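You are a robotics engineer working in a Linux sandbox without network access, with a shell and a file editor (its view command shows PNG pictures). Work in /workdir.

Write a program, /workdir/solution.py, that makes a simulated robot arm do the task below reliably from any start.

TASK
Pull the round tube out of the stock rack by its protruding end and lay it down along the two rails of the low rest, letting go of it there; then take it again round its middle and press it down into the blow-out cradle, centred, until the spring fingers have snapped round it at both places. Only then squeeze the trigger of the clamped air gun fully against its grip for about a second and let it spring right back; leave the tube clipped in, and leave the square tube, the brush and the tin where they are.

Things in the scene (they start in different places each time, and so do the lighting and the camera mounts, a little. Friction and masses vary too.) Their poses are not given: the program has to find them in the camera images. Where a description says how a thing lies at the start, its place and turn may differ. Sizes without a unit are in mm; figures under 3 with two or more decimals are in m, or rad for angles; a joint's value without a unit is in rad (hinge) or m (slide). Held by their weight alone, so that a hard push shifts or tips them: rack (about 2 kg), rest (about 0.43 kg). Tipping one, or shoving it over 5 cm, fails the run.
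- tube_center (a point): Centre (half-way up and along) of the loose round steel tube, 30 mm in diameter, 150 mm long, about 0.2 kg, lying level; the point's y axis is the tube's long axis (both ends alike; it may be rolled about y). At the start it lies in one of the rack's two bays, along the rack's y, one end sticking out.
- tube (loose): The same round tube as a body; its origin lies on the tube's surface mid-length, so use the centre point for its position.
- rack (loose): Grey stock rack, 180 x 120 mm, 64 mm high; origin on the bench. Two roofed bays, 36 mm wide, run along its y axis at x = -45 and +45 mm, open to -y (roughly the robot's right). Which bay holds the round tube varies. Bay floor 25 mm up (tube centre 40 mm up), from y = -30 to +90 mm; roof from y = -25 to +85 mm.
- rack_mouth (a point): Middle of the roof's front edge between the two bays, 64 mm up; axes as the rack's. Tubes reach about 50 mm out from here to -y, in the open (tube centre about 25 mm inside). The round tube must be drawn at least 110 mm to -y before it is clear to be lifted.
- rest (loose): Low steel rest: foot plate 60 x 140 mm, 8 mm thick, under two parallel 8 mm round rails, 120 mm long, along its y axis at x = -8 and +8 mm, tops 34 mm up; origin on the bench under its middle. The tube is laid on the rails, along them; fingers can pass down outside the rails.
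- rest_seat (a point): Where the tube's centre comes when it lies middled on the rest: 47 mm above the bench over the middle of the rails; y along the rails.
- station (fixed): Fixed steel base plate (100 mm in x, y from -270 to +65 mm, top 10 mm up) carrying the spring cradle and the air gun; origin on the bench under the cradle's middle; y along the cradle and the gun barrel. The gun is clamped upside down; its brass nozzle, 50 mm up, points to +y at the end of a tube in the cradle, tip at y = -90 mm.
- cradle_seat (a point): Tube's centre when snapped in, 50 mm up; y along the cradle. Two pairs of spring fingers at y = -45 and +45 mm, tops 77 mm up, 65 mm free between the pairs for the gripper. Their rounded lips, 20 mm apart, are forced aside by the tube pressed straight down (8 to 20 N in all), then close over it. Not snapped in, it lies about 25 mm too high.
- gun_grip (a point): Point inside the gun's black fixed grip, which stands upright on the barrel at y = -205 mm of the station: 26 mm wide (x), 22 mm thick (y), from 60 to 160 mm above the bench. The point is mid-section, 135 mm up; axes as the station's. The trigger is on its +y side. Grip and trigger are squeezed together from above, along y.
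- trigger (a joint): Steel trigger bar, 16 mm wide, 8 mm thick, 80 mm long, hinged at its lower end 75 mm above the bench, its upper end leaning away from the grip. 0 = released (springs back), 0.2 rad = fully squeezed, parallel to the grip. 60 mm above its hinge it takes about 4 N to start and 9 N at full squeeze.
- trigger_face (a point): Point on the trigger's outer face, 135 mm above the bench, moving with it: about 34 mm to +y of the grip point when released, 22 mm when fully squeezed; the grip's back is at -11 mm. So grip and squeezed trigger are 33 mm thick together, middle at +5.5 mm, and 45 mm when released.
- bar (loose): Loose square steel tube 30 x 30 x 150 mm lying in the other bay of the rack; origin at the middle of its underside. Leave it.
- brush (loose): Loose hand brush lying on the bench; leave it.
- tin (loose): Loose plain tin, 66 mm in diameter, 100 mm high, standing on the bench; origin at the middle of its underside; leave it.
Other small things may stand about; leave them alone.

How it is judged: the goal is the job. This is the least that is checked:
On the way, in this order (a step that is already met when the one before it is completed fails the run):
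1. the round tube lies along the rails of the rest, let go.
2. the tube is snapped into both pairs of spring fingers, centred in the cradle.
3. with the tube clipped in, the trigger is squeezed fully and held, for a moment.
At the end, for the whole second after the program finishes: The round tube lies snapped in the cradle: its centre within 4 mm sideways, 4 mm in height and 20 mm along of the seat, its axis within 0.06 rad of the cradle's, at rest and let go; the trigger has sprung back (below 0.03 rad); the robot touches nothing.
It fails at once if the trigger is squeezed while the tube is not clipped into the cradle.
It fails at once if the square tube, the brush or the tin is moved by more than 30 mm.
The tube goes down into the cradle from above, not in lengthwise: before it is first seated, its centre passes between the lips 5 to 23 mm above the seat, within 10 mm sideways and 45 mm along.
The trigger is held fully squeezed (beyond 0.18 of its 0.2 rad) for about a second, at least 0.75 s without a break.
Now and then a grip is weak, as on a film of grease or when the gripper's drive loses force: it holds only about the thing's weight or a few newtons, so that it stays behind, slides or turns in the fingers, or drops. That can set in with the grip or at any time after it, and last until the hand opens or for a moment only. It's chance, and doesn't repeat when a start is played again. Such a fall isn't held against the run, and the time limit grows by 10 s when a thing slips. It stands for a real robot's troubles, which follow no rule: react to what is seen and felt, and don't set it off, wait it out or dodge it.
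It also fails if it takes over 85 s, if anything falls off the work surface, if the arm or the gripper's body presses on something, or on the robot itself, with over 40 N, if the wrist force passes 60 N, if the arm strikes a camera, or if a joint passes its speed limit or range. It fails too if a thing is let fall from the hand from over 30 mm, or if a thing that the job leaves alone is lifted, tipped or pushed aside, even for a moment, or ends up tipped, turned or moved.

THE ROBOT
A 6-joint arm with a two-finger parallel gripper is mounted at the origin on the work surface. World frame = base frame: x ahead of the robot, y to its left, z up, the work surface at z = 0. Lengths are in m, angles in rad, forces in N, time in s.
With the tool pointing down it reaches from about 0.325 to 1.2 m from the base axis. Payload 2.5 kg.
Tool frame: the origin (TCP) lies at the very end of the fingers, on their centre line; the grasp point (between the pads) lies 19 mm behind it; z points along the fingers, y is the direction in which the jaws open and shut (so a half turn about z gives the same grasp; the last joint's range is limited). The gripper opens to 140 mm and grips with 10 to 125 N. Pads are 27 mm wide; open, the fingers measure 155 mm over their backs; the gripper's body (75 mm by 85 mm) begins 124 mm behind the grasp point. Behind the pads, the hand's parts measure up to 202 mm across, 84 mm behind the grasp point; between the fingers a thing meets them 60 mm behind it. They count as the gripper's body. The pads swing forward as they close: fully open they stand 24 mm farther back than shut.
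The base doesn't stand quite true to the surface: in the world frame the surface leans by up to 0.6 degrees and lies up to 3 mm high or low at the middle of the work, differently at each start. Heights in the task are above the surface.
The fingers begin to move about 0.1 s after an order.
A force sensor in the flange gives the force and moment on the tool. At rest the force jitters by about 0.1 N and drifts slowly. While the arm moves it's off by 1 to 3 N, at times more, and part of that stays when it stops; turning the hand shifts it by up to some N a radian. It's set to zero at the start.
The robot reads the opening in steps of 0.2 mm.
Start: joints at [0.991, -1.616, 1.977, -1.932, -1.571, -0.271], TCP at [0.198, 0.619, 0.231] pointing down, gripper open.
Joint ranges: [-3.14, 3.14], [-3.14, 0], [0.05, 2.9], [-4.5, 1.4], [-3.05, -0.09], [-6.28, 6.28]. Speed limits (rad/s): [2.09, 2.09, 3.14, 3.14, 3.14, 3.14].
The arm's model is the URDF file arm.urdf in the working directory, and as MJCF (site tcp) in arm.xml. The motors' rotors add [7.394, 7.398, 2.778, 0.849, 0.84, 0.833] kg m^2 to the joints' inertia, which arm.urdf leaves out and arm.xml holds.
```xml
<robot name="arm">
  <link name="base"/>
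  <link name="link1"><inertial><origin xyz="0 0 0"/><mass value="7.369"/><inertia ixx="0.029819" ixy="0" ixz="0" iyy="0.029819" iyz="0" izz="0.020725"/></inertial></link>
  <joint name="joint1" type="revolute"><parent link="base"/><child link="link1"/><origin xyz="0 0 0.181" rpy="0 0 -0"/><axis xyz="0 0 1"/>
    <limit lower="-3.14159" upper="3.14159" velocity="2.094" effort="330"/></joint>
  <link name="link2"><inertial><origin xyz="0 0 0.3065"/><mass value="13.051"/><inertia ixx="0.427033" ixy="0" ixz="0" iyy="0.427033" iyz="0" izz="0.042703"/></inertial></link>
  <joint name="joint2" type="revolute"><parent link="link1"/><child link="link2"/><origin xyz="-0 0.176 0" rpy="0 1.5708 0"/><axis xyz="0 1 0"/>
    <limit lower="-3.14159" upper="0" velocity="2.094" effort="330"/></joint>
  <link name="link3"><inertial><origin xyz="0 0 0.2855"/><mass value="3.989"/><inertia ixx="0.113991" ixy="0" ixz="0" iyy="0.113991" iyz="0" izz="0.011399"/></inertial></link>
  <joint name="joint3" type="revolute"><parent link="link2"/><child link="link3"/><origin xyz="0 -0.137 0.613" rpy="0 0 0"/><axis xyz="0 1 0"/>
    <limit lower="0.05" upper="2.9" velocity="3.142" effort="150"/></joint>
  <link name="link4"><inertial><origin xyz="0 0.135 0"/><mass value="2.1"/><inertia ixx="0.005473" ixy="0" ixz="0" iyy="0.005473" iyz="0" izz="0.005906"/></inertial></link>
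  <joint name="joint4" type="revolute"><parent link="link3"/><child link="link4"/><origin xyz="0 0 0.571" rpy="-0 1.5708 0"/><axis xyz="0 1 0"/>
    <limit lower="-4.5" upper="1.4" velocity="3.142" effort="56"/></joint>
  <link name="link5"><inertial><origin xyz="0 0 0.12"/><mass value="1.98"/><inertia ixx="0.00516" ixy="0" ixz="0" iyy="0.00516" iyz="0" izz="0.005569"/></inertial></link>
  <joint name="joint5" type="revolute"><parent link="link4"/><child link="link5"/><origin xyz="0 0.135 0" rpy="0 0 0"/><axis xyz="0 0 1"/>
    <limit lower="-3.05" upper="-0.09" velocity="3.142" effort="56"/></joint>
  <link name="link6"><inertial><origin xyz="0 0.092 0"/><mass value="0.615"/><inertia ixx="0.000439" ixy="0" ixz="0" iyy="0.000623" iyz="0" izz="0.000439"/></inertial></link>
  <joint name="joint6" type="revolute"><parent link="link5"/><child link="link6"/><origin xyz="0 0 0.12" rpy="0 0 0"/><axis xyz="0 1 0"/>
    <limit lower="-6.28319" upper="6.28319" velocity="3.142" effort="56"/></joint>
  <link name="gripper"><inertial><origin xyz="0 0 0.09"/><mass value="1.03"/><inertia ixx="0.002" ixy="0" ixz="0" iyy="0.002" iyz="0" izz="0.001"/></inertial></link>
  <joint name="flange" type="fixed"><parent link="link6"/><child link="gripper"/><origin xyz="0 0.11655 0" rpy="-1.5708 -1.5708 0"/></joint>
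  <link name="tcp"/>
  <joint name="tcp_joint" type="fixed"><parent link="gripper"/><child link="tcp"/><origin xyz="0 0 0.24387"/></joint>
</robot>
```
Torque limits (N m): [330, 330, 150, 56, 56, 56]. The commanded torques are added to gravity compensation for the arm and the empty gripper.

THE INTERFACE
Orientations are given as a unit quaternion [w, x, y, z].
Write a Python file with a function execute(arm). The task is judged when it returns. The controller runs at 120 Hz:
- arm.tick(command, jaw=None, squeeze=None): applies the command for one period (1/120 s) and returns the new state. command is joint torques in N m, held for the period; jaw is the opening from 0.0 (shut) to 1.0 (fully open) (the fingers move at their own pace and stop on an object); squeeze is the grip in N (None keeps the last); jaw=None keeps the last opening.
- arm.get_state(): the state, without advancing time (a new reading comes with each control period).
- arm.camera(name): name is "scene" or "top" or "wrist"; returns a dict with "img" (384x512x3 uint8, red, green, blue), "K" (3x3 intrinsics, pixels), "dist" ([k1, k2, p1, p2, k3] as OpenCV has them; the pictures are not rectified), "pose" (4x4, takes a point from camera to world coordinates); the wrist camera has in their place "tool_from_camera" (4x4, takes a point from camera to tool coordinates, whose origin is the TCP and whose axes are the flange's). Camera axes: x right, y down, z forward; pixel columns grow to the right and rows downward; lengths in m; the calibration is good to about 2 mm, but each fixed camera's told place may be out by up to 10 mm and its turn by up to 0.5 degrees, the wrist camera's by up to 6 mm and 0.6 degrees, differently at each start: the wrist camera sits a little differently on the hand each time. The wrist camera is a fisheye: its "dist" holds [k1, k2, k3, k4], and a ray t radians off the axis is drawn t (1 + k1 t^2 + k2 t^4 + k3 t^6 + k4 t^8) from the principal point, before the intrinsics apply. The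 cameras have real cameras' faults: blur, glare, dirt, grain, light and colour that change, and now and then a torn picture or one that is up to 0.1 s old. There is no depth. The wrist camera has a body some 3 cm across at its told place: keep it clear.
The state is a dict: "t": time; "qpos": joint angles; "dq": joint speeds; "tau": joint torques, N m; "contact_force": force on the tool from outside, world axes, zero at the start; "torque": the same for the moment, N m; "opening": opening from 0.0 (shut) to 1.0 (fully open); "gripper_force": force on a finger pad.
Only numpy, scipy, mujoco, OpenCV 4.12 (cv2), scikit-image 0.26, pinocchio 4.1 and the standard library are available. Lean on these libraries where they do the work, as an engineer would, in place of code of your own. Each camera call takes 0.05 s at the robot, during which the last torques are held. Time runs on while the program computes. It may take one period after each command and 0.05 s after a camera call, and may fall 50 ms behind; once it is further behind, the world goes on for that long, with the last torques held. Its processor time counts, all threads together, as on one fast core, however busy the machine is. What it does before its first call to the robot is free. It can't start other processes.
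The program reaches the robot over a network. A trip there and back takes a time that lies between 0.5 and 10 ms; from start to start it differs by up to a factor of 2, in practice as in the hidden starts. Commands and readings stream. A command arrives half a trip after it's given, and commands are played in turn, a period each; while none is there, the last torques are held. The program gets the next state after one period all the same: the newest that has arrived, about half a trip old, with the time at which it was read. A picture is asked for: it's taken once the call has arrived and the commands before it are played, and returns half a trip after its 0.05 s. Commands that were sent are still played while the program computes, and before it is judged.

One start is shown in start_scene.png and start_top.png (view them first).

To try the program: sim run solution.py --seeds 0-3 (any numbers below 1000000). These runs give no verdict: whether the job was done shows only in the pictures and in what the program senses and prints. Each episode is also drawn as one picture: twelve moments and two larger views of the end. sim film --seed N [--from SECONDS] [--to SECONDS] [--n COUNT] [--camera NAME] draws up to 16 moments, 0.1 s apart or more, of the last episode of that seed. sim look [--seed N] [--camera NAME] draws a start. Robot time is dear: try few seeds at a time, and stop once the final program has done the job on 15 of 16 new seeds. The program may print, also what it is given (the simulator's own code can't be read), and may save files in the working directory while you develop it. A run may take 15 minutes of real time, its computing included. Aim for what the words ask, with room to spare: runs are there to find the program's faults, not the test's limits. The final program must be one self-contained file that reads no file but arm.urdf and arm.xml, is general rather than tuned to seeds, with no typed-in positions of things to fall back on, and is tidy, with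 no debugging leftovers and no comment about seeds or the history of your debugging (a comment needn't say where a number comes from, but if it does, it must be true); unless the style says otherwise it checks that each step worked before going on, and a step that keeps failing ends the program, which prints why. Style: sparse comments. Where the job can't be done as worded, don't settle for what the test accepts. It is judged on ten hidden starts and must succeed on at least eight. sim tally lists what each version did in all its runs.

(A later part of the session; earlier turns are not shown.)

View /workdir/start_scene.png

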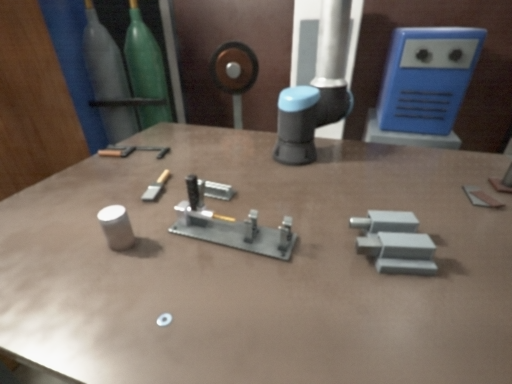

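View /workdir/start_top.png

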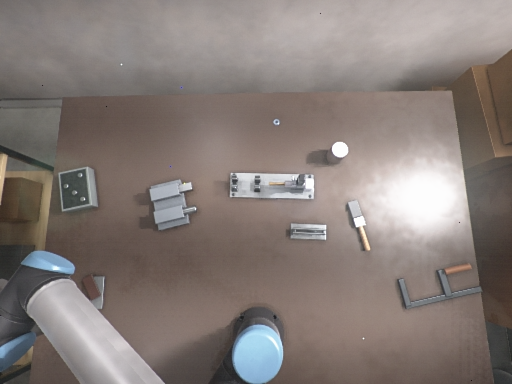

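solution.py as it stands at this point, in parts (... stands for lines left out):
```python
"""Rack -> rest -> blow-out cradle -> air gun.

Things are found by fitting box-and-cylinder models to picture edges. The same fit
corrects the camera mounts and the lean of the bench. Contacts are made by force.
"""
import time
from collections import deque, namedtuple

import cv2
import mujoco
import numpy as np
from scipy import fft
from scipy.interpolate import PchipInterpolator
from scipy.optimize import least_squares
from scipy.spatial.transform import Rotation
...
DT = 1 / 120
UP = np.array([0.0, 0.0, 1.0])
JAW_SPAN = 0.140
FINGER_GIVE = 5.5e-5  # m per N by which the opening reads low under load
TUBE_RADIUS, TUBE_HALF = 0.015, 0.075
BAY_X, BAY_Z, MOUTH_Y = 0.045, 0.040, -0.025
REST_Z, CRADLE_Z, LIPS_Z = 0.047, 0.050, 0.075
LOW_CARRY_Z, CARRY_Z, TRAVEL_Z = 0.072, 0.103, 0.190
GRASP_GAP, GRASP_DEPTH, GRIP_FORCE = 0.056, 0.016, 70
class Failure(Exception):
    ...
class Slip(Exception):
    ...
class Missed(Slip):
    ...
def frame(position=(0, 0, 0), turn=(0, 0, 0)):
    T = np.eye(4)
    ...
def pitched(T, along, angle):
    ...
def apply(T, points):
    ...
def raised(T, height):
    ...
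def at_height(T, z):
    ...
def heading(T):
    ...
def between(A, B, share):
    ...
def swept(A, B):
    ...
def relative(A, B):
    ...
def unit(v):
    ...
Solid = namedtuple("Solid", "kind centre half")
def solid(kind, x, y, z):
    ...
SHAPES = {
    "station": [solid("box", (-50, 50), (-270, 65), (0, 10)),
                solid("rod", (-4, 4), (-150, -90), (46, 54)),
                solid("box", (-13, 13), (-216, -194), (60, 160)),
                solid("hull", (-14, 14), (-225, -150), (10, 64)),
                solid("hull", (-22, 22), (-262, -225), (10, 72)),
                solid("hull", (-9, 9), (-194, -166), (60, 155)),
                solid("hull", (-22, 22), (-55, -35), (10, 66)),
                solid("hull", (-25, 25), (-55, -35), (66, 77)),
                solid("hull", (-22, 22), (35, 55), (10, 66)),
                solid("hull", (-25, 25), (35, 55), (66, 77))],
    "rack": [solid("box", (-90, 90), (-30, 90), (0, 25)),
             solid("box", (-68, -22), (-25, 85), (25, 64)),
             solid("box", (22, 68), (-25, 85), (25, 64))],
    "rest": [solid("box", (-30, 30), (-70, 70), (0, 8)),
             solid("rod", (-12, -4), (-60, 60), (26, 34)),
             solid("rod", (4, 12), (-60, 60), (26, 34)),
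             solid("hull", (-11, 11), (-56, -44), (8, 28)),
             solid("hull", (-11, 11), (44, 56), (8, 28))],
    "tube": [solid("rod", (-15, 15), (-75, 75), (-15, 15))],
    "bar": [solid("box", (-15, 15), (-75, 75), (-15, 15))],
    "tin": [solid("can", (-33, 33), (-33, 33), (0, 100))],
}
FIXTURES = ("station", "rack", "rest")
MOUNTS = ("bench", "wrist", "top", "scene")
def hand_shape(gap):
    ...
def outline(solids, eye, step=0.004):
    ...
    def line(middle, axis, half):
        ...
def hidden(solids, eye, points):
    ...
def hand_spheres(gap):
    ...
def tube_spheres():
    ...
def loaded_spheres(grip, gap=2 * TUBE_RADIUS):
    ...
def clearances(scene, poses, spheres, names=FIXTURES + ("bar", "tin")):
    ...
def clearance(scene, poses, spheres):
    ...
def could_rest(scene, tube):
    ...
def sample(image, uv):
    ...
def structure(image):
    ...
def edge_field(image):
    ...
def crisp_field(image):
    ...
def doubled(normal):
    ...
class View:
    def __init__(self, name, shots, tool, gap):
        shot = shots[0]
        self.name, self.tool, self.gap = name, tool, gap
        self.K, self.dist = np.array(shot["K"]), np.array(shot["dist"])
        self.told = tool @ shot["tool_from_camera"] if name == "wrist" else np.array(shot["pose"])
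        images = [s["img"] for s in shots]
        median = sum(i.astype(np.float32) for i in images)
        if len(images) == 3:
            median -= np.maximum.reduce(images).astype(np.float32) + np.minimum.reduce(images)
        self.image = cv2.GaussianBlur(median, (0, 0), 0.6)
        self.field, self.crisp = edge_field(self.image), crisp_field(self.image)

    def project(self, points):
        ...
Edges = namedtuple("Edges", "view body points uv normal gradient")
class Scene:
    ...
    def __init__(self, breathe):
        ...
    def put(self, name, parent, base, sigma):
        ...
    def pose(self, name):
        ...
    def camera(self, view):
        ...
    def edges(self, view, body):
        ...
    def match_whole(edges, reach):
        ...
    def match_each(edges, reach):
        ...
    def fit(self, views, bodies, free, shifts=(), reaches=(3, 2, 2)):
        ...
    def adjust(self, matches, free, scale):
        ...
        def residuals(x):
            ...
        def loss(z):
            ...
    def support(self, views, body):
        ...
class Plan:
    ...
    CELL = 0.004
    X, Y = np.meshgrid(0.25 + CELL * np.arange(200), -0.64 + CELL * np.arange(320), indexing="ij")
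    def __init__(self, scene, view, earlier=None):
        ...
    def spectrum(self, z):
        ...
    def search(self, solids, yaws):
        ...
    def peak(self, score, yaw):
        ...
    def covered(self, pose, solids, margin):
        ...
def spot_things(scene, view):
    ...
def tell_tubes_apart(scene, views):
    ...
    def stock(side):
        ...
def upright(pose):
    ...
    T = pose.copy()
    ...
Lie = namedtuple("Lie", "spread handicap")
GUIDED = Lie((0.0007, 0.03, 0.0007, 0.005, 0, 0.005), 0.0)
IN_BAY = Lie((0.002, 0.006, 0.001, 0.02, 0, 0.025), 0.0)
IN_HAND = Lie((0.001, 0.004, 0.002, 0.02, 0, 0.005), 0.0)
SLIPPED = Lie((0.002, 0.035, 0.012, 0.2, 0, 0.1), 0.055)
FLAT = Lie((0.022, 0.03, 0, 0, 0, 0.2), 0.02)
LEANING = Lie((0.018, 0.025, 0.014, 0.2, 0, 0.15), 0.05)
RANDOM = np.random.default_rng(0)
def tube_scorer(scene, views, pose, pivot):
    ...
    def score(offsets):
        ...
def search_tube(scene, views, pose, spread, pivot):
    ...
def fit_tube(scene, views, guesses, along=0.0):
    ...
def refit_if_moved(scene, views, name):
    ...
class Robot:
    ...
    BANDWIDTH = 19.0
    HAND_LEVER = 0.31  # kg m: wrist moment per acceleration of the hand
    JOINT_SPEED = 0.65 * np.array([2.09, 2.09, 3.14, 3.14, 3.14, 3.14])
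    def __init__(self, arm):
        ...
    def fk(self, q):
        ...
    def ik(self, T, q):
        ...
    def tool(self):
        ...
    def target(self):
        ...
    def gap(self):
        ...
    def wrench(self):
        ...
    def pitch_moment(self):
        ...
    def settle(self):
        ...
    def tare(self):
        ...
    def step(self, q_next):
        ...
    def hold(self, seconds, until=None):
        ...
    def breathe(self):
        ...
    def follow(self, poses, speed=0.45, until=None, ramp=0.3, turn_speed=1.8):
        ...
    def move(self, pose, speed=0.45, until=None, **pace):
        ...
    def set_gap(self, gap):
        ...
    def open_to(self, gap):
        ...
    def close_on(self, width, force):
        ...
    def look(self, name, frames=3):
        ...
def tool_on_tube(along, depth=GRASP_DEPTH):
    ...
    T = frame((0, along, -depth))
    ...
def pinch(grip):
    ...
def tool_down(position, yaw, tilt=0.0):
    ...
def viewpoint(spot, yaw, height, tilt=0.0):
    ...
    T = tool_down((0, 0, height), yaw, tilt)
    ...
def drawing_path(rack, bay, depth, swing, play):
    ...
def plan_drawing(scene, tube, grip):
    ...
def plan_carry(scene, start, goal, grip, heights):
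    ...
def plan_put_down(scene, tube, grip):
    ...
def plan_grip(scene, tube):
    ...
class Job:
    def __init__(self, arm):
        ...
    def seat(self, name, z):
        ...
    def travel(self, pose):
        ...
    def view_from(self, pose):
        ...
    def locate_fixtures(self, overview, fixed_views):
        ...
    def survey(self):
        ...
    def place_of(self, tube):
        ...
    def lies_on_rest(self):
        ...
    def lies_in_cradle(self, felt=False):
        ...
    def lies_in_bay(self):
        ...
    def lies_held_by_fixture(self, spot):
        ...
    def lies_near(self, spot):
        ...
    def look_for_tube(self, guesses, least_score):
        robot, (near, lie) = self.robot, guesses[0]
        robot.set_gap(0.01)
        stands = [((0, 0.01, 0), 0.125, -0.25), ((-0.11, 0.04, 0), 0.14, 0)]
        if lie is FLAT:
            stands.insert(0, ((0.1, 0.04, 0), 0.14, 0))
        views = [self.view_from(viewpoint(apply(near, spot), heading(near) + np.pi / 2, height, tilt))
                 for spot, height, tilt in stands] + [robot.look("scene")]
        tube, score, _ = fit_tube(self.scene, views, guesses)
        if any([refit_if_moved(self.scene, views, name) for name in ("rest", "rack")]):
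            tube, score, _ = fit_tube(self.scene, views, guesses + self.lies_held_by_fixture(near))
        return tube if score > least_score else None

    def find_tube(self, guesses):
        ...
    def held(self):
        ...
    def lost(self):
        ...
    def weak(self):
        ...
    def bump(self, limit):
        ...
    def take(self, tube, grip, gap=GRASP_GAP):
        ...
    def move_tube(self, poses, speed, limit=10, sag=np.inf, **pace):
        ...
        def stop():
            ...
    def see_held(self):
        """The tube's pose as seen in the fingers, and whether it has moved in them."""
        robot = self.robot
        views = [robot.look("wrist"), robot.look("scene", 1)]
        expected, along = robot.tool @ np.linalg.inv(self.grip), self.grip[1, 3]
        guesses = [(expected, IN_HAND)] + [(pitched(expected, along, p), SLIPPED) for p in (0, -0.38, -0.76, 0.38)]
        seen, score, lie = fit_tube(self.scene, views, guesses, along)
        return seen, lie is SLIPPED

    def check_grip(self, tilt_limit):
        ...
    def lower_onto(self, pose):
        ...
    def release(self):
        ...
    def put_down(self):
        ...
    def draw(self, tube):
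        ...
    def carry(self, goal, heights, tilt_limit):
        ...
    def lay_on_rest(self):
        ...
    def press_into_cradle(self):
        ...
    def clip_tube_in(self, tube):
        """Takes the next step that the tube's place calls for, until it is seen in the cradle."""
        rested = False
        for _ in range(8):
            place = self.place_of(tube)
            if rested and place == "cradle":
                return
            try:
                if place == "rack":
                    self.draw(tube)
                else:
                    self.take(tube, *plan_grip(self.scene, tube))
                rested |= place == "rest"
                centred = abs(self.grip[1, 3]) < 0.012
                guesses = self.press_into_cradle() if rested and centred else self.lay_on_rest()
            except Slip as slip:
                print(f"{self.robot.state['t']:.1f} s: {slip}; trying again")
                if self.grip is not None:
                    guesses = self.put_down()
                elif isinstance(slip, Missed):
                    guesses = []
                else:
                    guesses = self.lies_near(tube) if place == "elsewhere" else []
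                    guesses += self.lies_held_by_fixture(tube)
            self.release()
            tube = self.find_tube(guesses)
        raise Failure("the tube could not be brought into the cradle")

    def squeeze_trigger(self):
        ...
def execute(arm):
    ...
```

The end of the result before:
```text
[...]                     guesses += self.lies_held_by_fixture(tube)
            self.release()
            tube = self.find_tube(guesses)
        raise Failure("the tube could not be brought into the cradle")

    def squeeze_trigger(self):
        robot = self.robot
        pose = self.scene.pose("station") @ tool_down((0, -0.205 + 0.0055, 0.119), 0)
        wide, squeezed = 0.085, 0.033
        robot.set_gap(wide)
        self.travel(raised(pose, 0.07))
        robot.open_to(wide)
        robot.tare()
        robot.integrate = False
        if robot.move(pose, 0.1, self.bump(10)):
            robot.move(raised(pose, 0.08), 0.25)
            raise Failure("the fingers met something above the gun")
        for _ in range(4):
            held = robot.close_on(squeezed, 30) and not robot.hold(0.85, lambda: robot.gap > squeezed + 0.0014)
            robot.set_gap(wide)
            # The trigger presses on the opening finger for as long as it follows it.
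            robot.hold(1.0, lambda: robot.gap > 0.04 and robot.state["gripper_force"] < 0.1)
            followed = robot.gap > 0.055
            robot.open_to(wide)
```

```bash
cd /workdir && sed -n 1230,1260p solution.py; awk 'length>120{print FILENAME": "FNR": "length}' solution.py; sim tally | tail -30
```

```text
            robot.open_to(wide)
            if held:
                break
            print(f"{robot.state['t']:.1f} s: the trigger was not held fully; trying again")
        robot.move(raised(pose, 0.08), 0.25)
        if not held:
            raise Failure("the trigger could not be held squeezed")
        if not followed:
            raise Failure("the trigger was not felt to spring back")


def execute(arm):
    job = Job(arm)
    try:
        job.clip_tube_in(job.survey())
        job.squeeze_trigger()
        print("Done: the tube is clipped in and blown out.")
    except Failure as reason:
        print("Stopped:", reason)
    job.robot.hold(0.3)
versions 1-2: 2 runs
version 3, dev/try.py: 1 runs, on seeds 0; peak wrist force 6 N, highest fall 0 mm, largest shift of a thing to be left alone 0 mm
version 4, dev/try.py: 1 runs, on seeds 0; peak wrist force 24 N, highest fall 0 mm, largest shift of a thing to be left alone 0 mm
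version 5, dev/try.py: 4 runs, on seeds 2,8,11,14; peak wrist force 0 N, highest fall 0 mm, largest shift of a thing to be left alone 0 mm
version 6, dev/try.py: 1 runs, on seeds 14; peak wrist force 2 N, highest fall 0 mm, largest shift of a thing to be left alone 0 mm
version 7, dev/try.py: 1 runs, on seeds 14; peak wrist force 13 N, highest fall 1 mm, largest shift of a thing to be left alone 17 mm
version 8, dev/try.py: 1 runs, on seeds 14; peak wrist force 20 N, highest fall 0 mm, largest shift of a thing to be left alone 0 mm
version 9, dev/try.py: 4 runs, on seeds 2,8-9,11; peak wrist force 21 N, highest fall 2 mm, largest shift of a thing to be left alone 0 mm
version 10, dev/try.py: 4 runs, on seeds 0,2,9,11; peak wrist force 20 N, highest fall 16 mm, largest shift of a thing to be left alone 0 mm
version 11, dev/try.py: 4 runs, on seeds 0,2,9,11; peak wrist force 0 N, highest fall 0 mm, largest shift of a thing to be left alone 0 mm
version 12, dev/try.py: 2 runs, on seeds 2,9; peak wrist force 20 N, highest fall 38 mm, largest shift of a thing to be left alone 0 mm
version 13, dev/try.py: 4 runs, on seeds 0,8-9,11; peak wrist force 20 N, highest fall 39 mm, largest shift of a thing to be left alone 0 mm
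version 14, dev/try.py: 2 runs, on seeds 23,29; peak wrist force 20 N, highest fall 0 mm, largest shift of a thing to be left alone 0 mm
The program as it stands hasn't run.
```

```bash
cd /workdir && cp solution.py dev/pre_final.py && python - <<'EOF'
s=open('solution.py').read()
def rep(a,b):
    global s
    assert s.count(a)==1,a
    s=s.replace(a,b)
rep("""        images = [s["img"] for s in shots]
        median = sum(i.astype(np.float32) for i in images)
        if len(images) == 3:
            median -= np.maximum.reduce(images).astype(np.float32) + np.minimum.reduce(images)
        self.image = cv2.GaussianBlur(median, (0, 0), 0.6)
""","""        image = shot["img"]
        if len(shots) == 3:  # the median of three drops a torn or stale picture
            a, b, c = (s["img"] for s in shots)
            image = np.maximum(np.minimum(a, b), np.minimum(np.maximum(a, b), c))
        self.image = cv2.GaussianBlur(image.astype(np.float32), (0, 0), 0.6)
""")
rep("""        if any([refit_if_moved(self.scene, views, name) for name in ("rest", "rack")]):
""","""        moved = [refit_if_moved(self.scene, views, name) for name in ("rest", "rack")]
        if any(moved):
""")
rep("""        for _ in range(8):
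            place = self.place_of(tube)
            if rested and place == "cradle":
                return
            try:
""","""        for _ in range(8):
            place = self.place_of(tube)
            try:
""")
rep("""            tube = self.find_tube(guesses)
        raise Failure("the tube could not""","""            tube = self.find_tube(guesses)
            if rested and self.place_of(tube) == "cradle":
                return
        raise Failure("the tube could not""")
rep("""        seen, score, lie = fit_tube(self.scene, views, guesses, along)""","""        seen, _, lie = fit_tube(self.scene, views, guesses, along)""")
rep("corrects the camera mounts and the lean of the bench. Contacts are made by force.","corrects the camera mounts and the lean of the bench. Contact moves stop on wrist force.")
open('solution.py','w').write(s)
EOF
python -m pyflakes solution.py 2>/dev/null; python -c "import ast;ast.parse(open('solution.py').read())"; time sim run solution.py --seeds 100-103
```

```text
seed 100: ran (43.52 s, 0.33 s of it while the program computed)
  peaks (forces smoothed over 0.04 s; joint_speed as a share of its limit): {'wrist_N': 19.5, 'joint_speed': 0.59}
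  printed:
    Done: the tube is clipped in and blown out.
seed 101: ran (45.24 s, 0.23 s of it while the program computed)
  peaks (forces smoothed over 0.04 s; joint_speed as a share of its limit): {'wrist_N': 18.06, 'joint_speed': 0.59}
  printed:
    Done: the tube is clipped in and blown out.
seed 102: ran (77.7 s, 0.56 s of it while the program computed)
  peaks (forces smoothed over 0.04 s; joint_speed as a share of its limit): {'wrist_N': 19.85, 'joint_speed': 0.62}
  printed:
    16.8 s: the grip gave way; trying again
    30.1 s: the tube caught on something; trying again
    40.7 s: the fingers missed the tube; trying again
    54.2 s: the tube has moved in the fingers; trying again
    Done: the tube is clipped in and blown out.
seed 103: ran (44.13 s, 0.24 s of it while the program computed)
  peaks (forces smoothed over 0.04 s; joint_speed as a share of its limit): {'wrist_N': 19.11, 'joint_speed': 0.58}
  printed:
    Done: the tube is clipped in and blown out.
seed 100 drawn, picture: /workdir/pics/film_35_100.png
seed 101 drawn, picture: /workdir/pics/film_35_101.png
seed 102 drawn, picture: /workdir/pics/film_35_102.png
seed 103 drawn, picture: /workdir/pics/film_35_103.png
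4 run

real	2m35.728s
user	0m0.036s
sys	0m0.009s
```

View /workdir/pics/film_35_102.png

View /workdir/pics/film_35_100.png

```bash
cd /workdir && sim tally | tail -3; sim film --seed 102 --from 14 --to 56 --n 16
```

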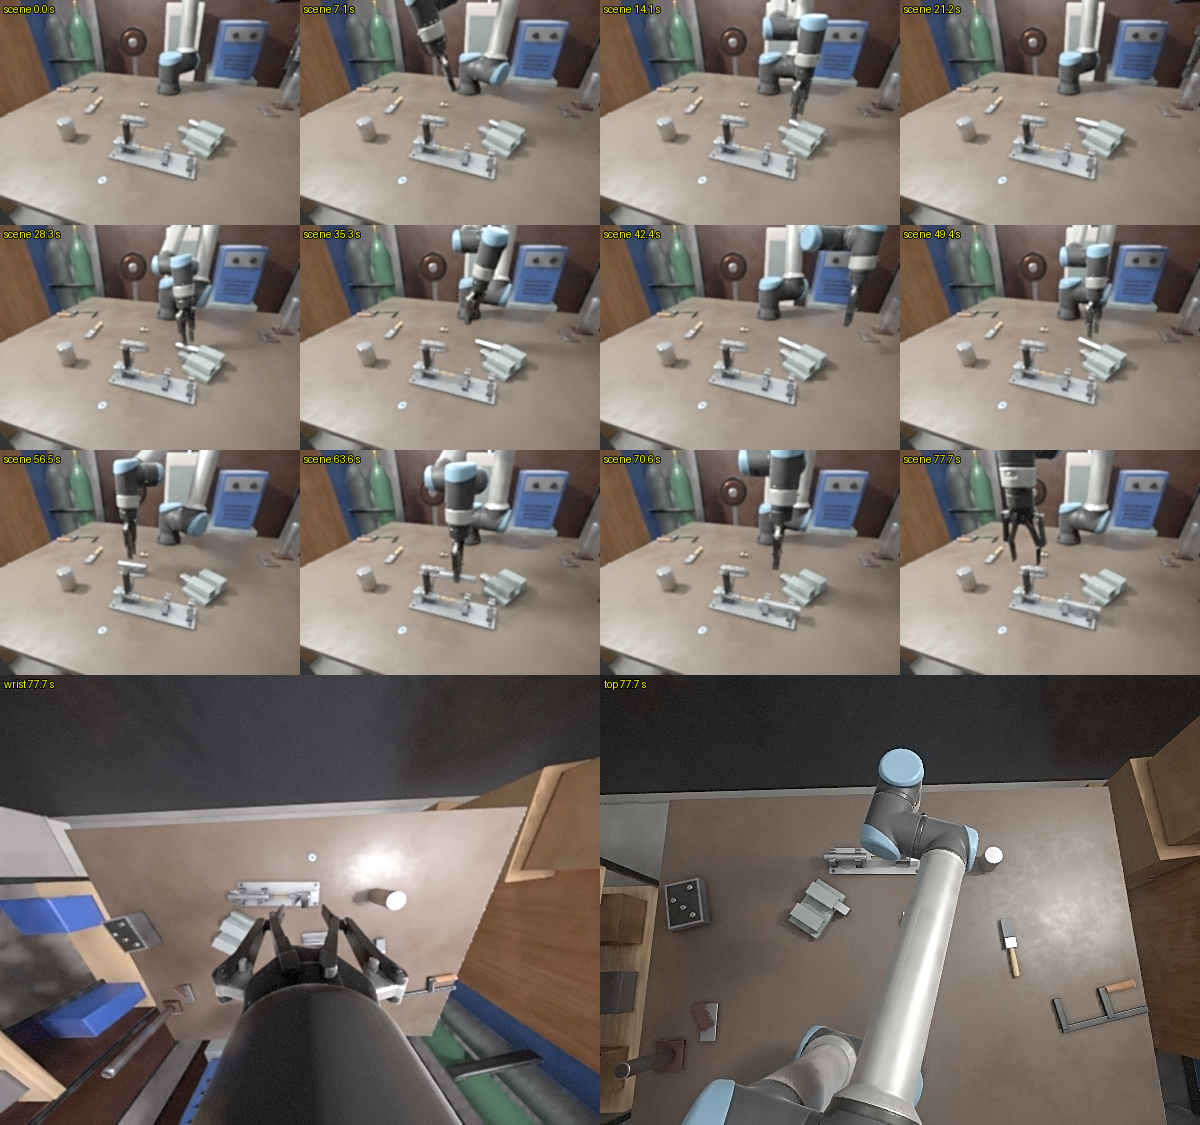

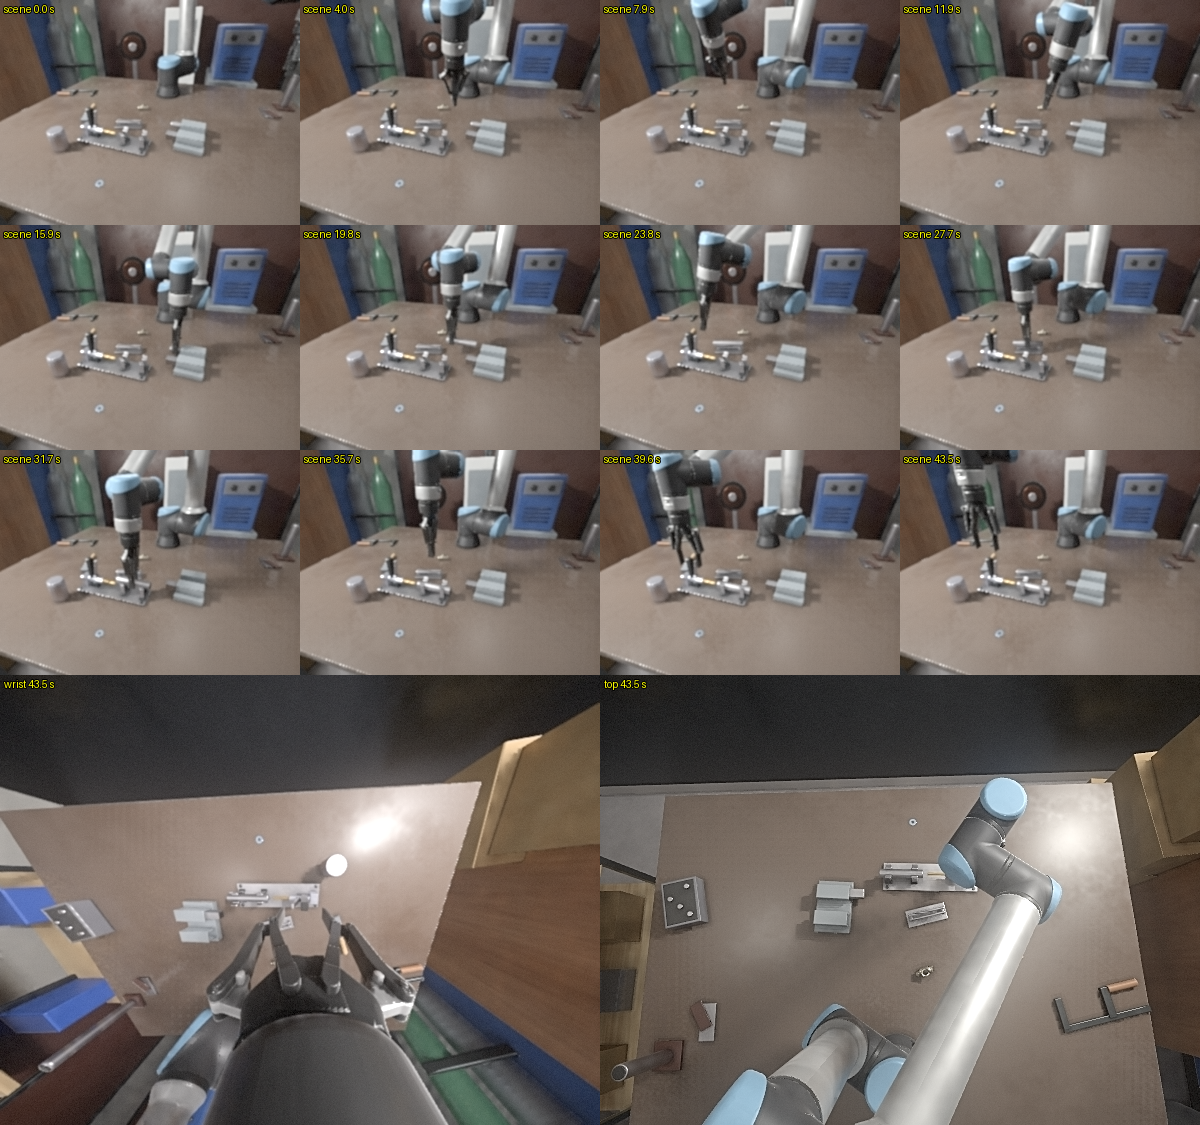

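```text
version 13, dev/try.py: 4 runs, on seeds 0,8-9,11; peak wrist force 20 N, highest fall 39 mm, largest shift of a thing to be left alone 0 mm
version 14, dev/try.py: 2 runs, on seeds 23,29; peak wrist force 20 N, highest fall 0 mm, largest shift of a thing to be left alone 0 mm
version 15, solution.py as it stands: 4 runs, on seeds 100-103; peak wrist force 20 N, highest fall 2 mm, largest shift of a thing to be left alone 25 mm
picture: /workdir/pics/part_3_102.png
```

View /workdir/pics/part_3_102.png

```bash
cd /workdir && sim film --seed 102 --from 14.5 --to 18.5 --n 8 --camera wrist; sim film --seed 102 --from 28 --to 43 --n 16 --camera wrist;  sim film --seed 102 --from 0 --to 56 --n 9 --camera top
```

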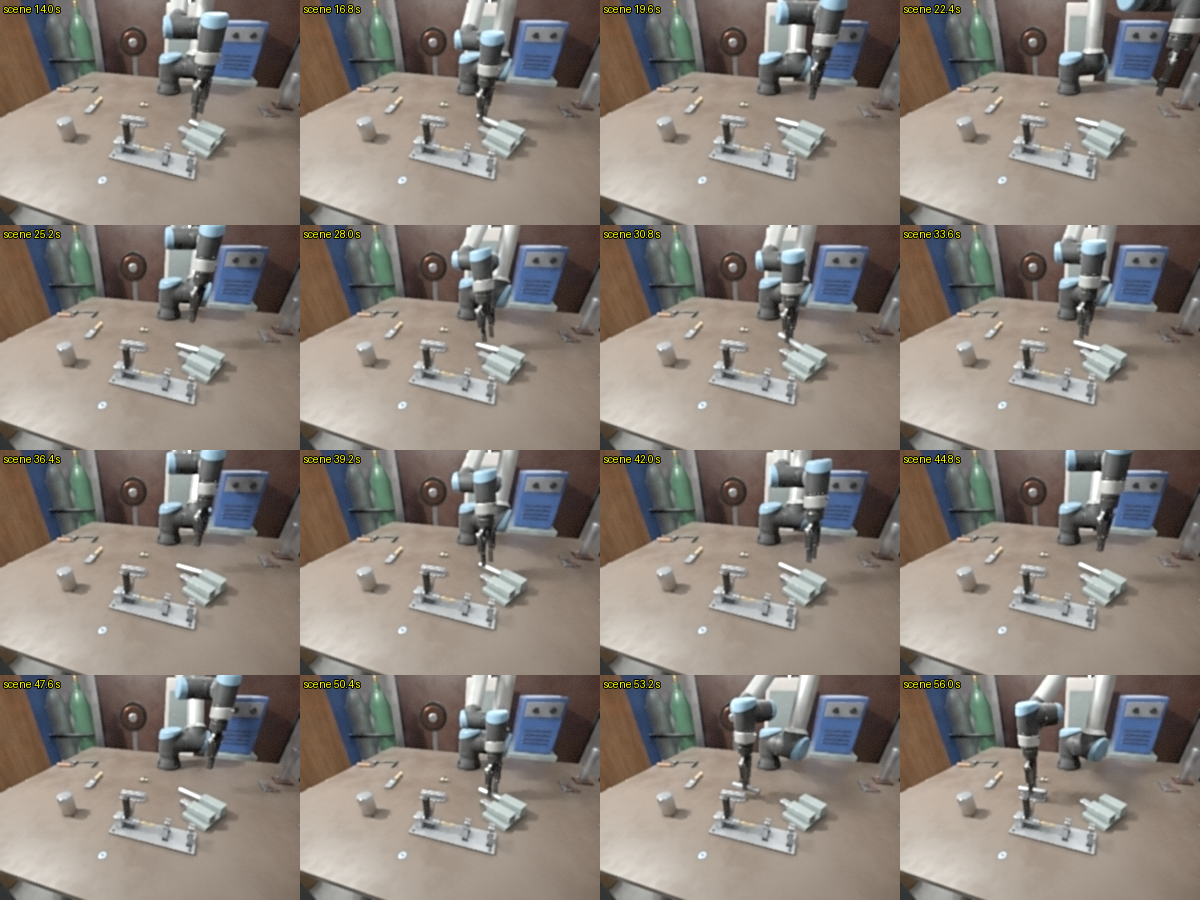

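```text
picture: /workdir/pics/part_4_102.png
picture: /workdir/pics/part_5_102.png
picture: /workdir/pics/part_6_102.png
```

View /workdir/pics/part_5_102.png

View /workdir/pics/part_6_102.png

View /workdir/pics/part_4_102.png

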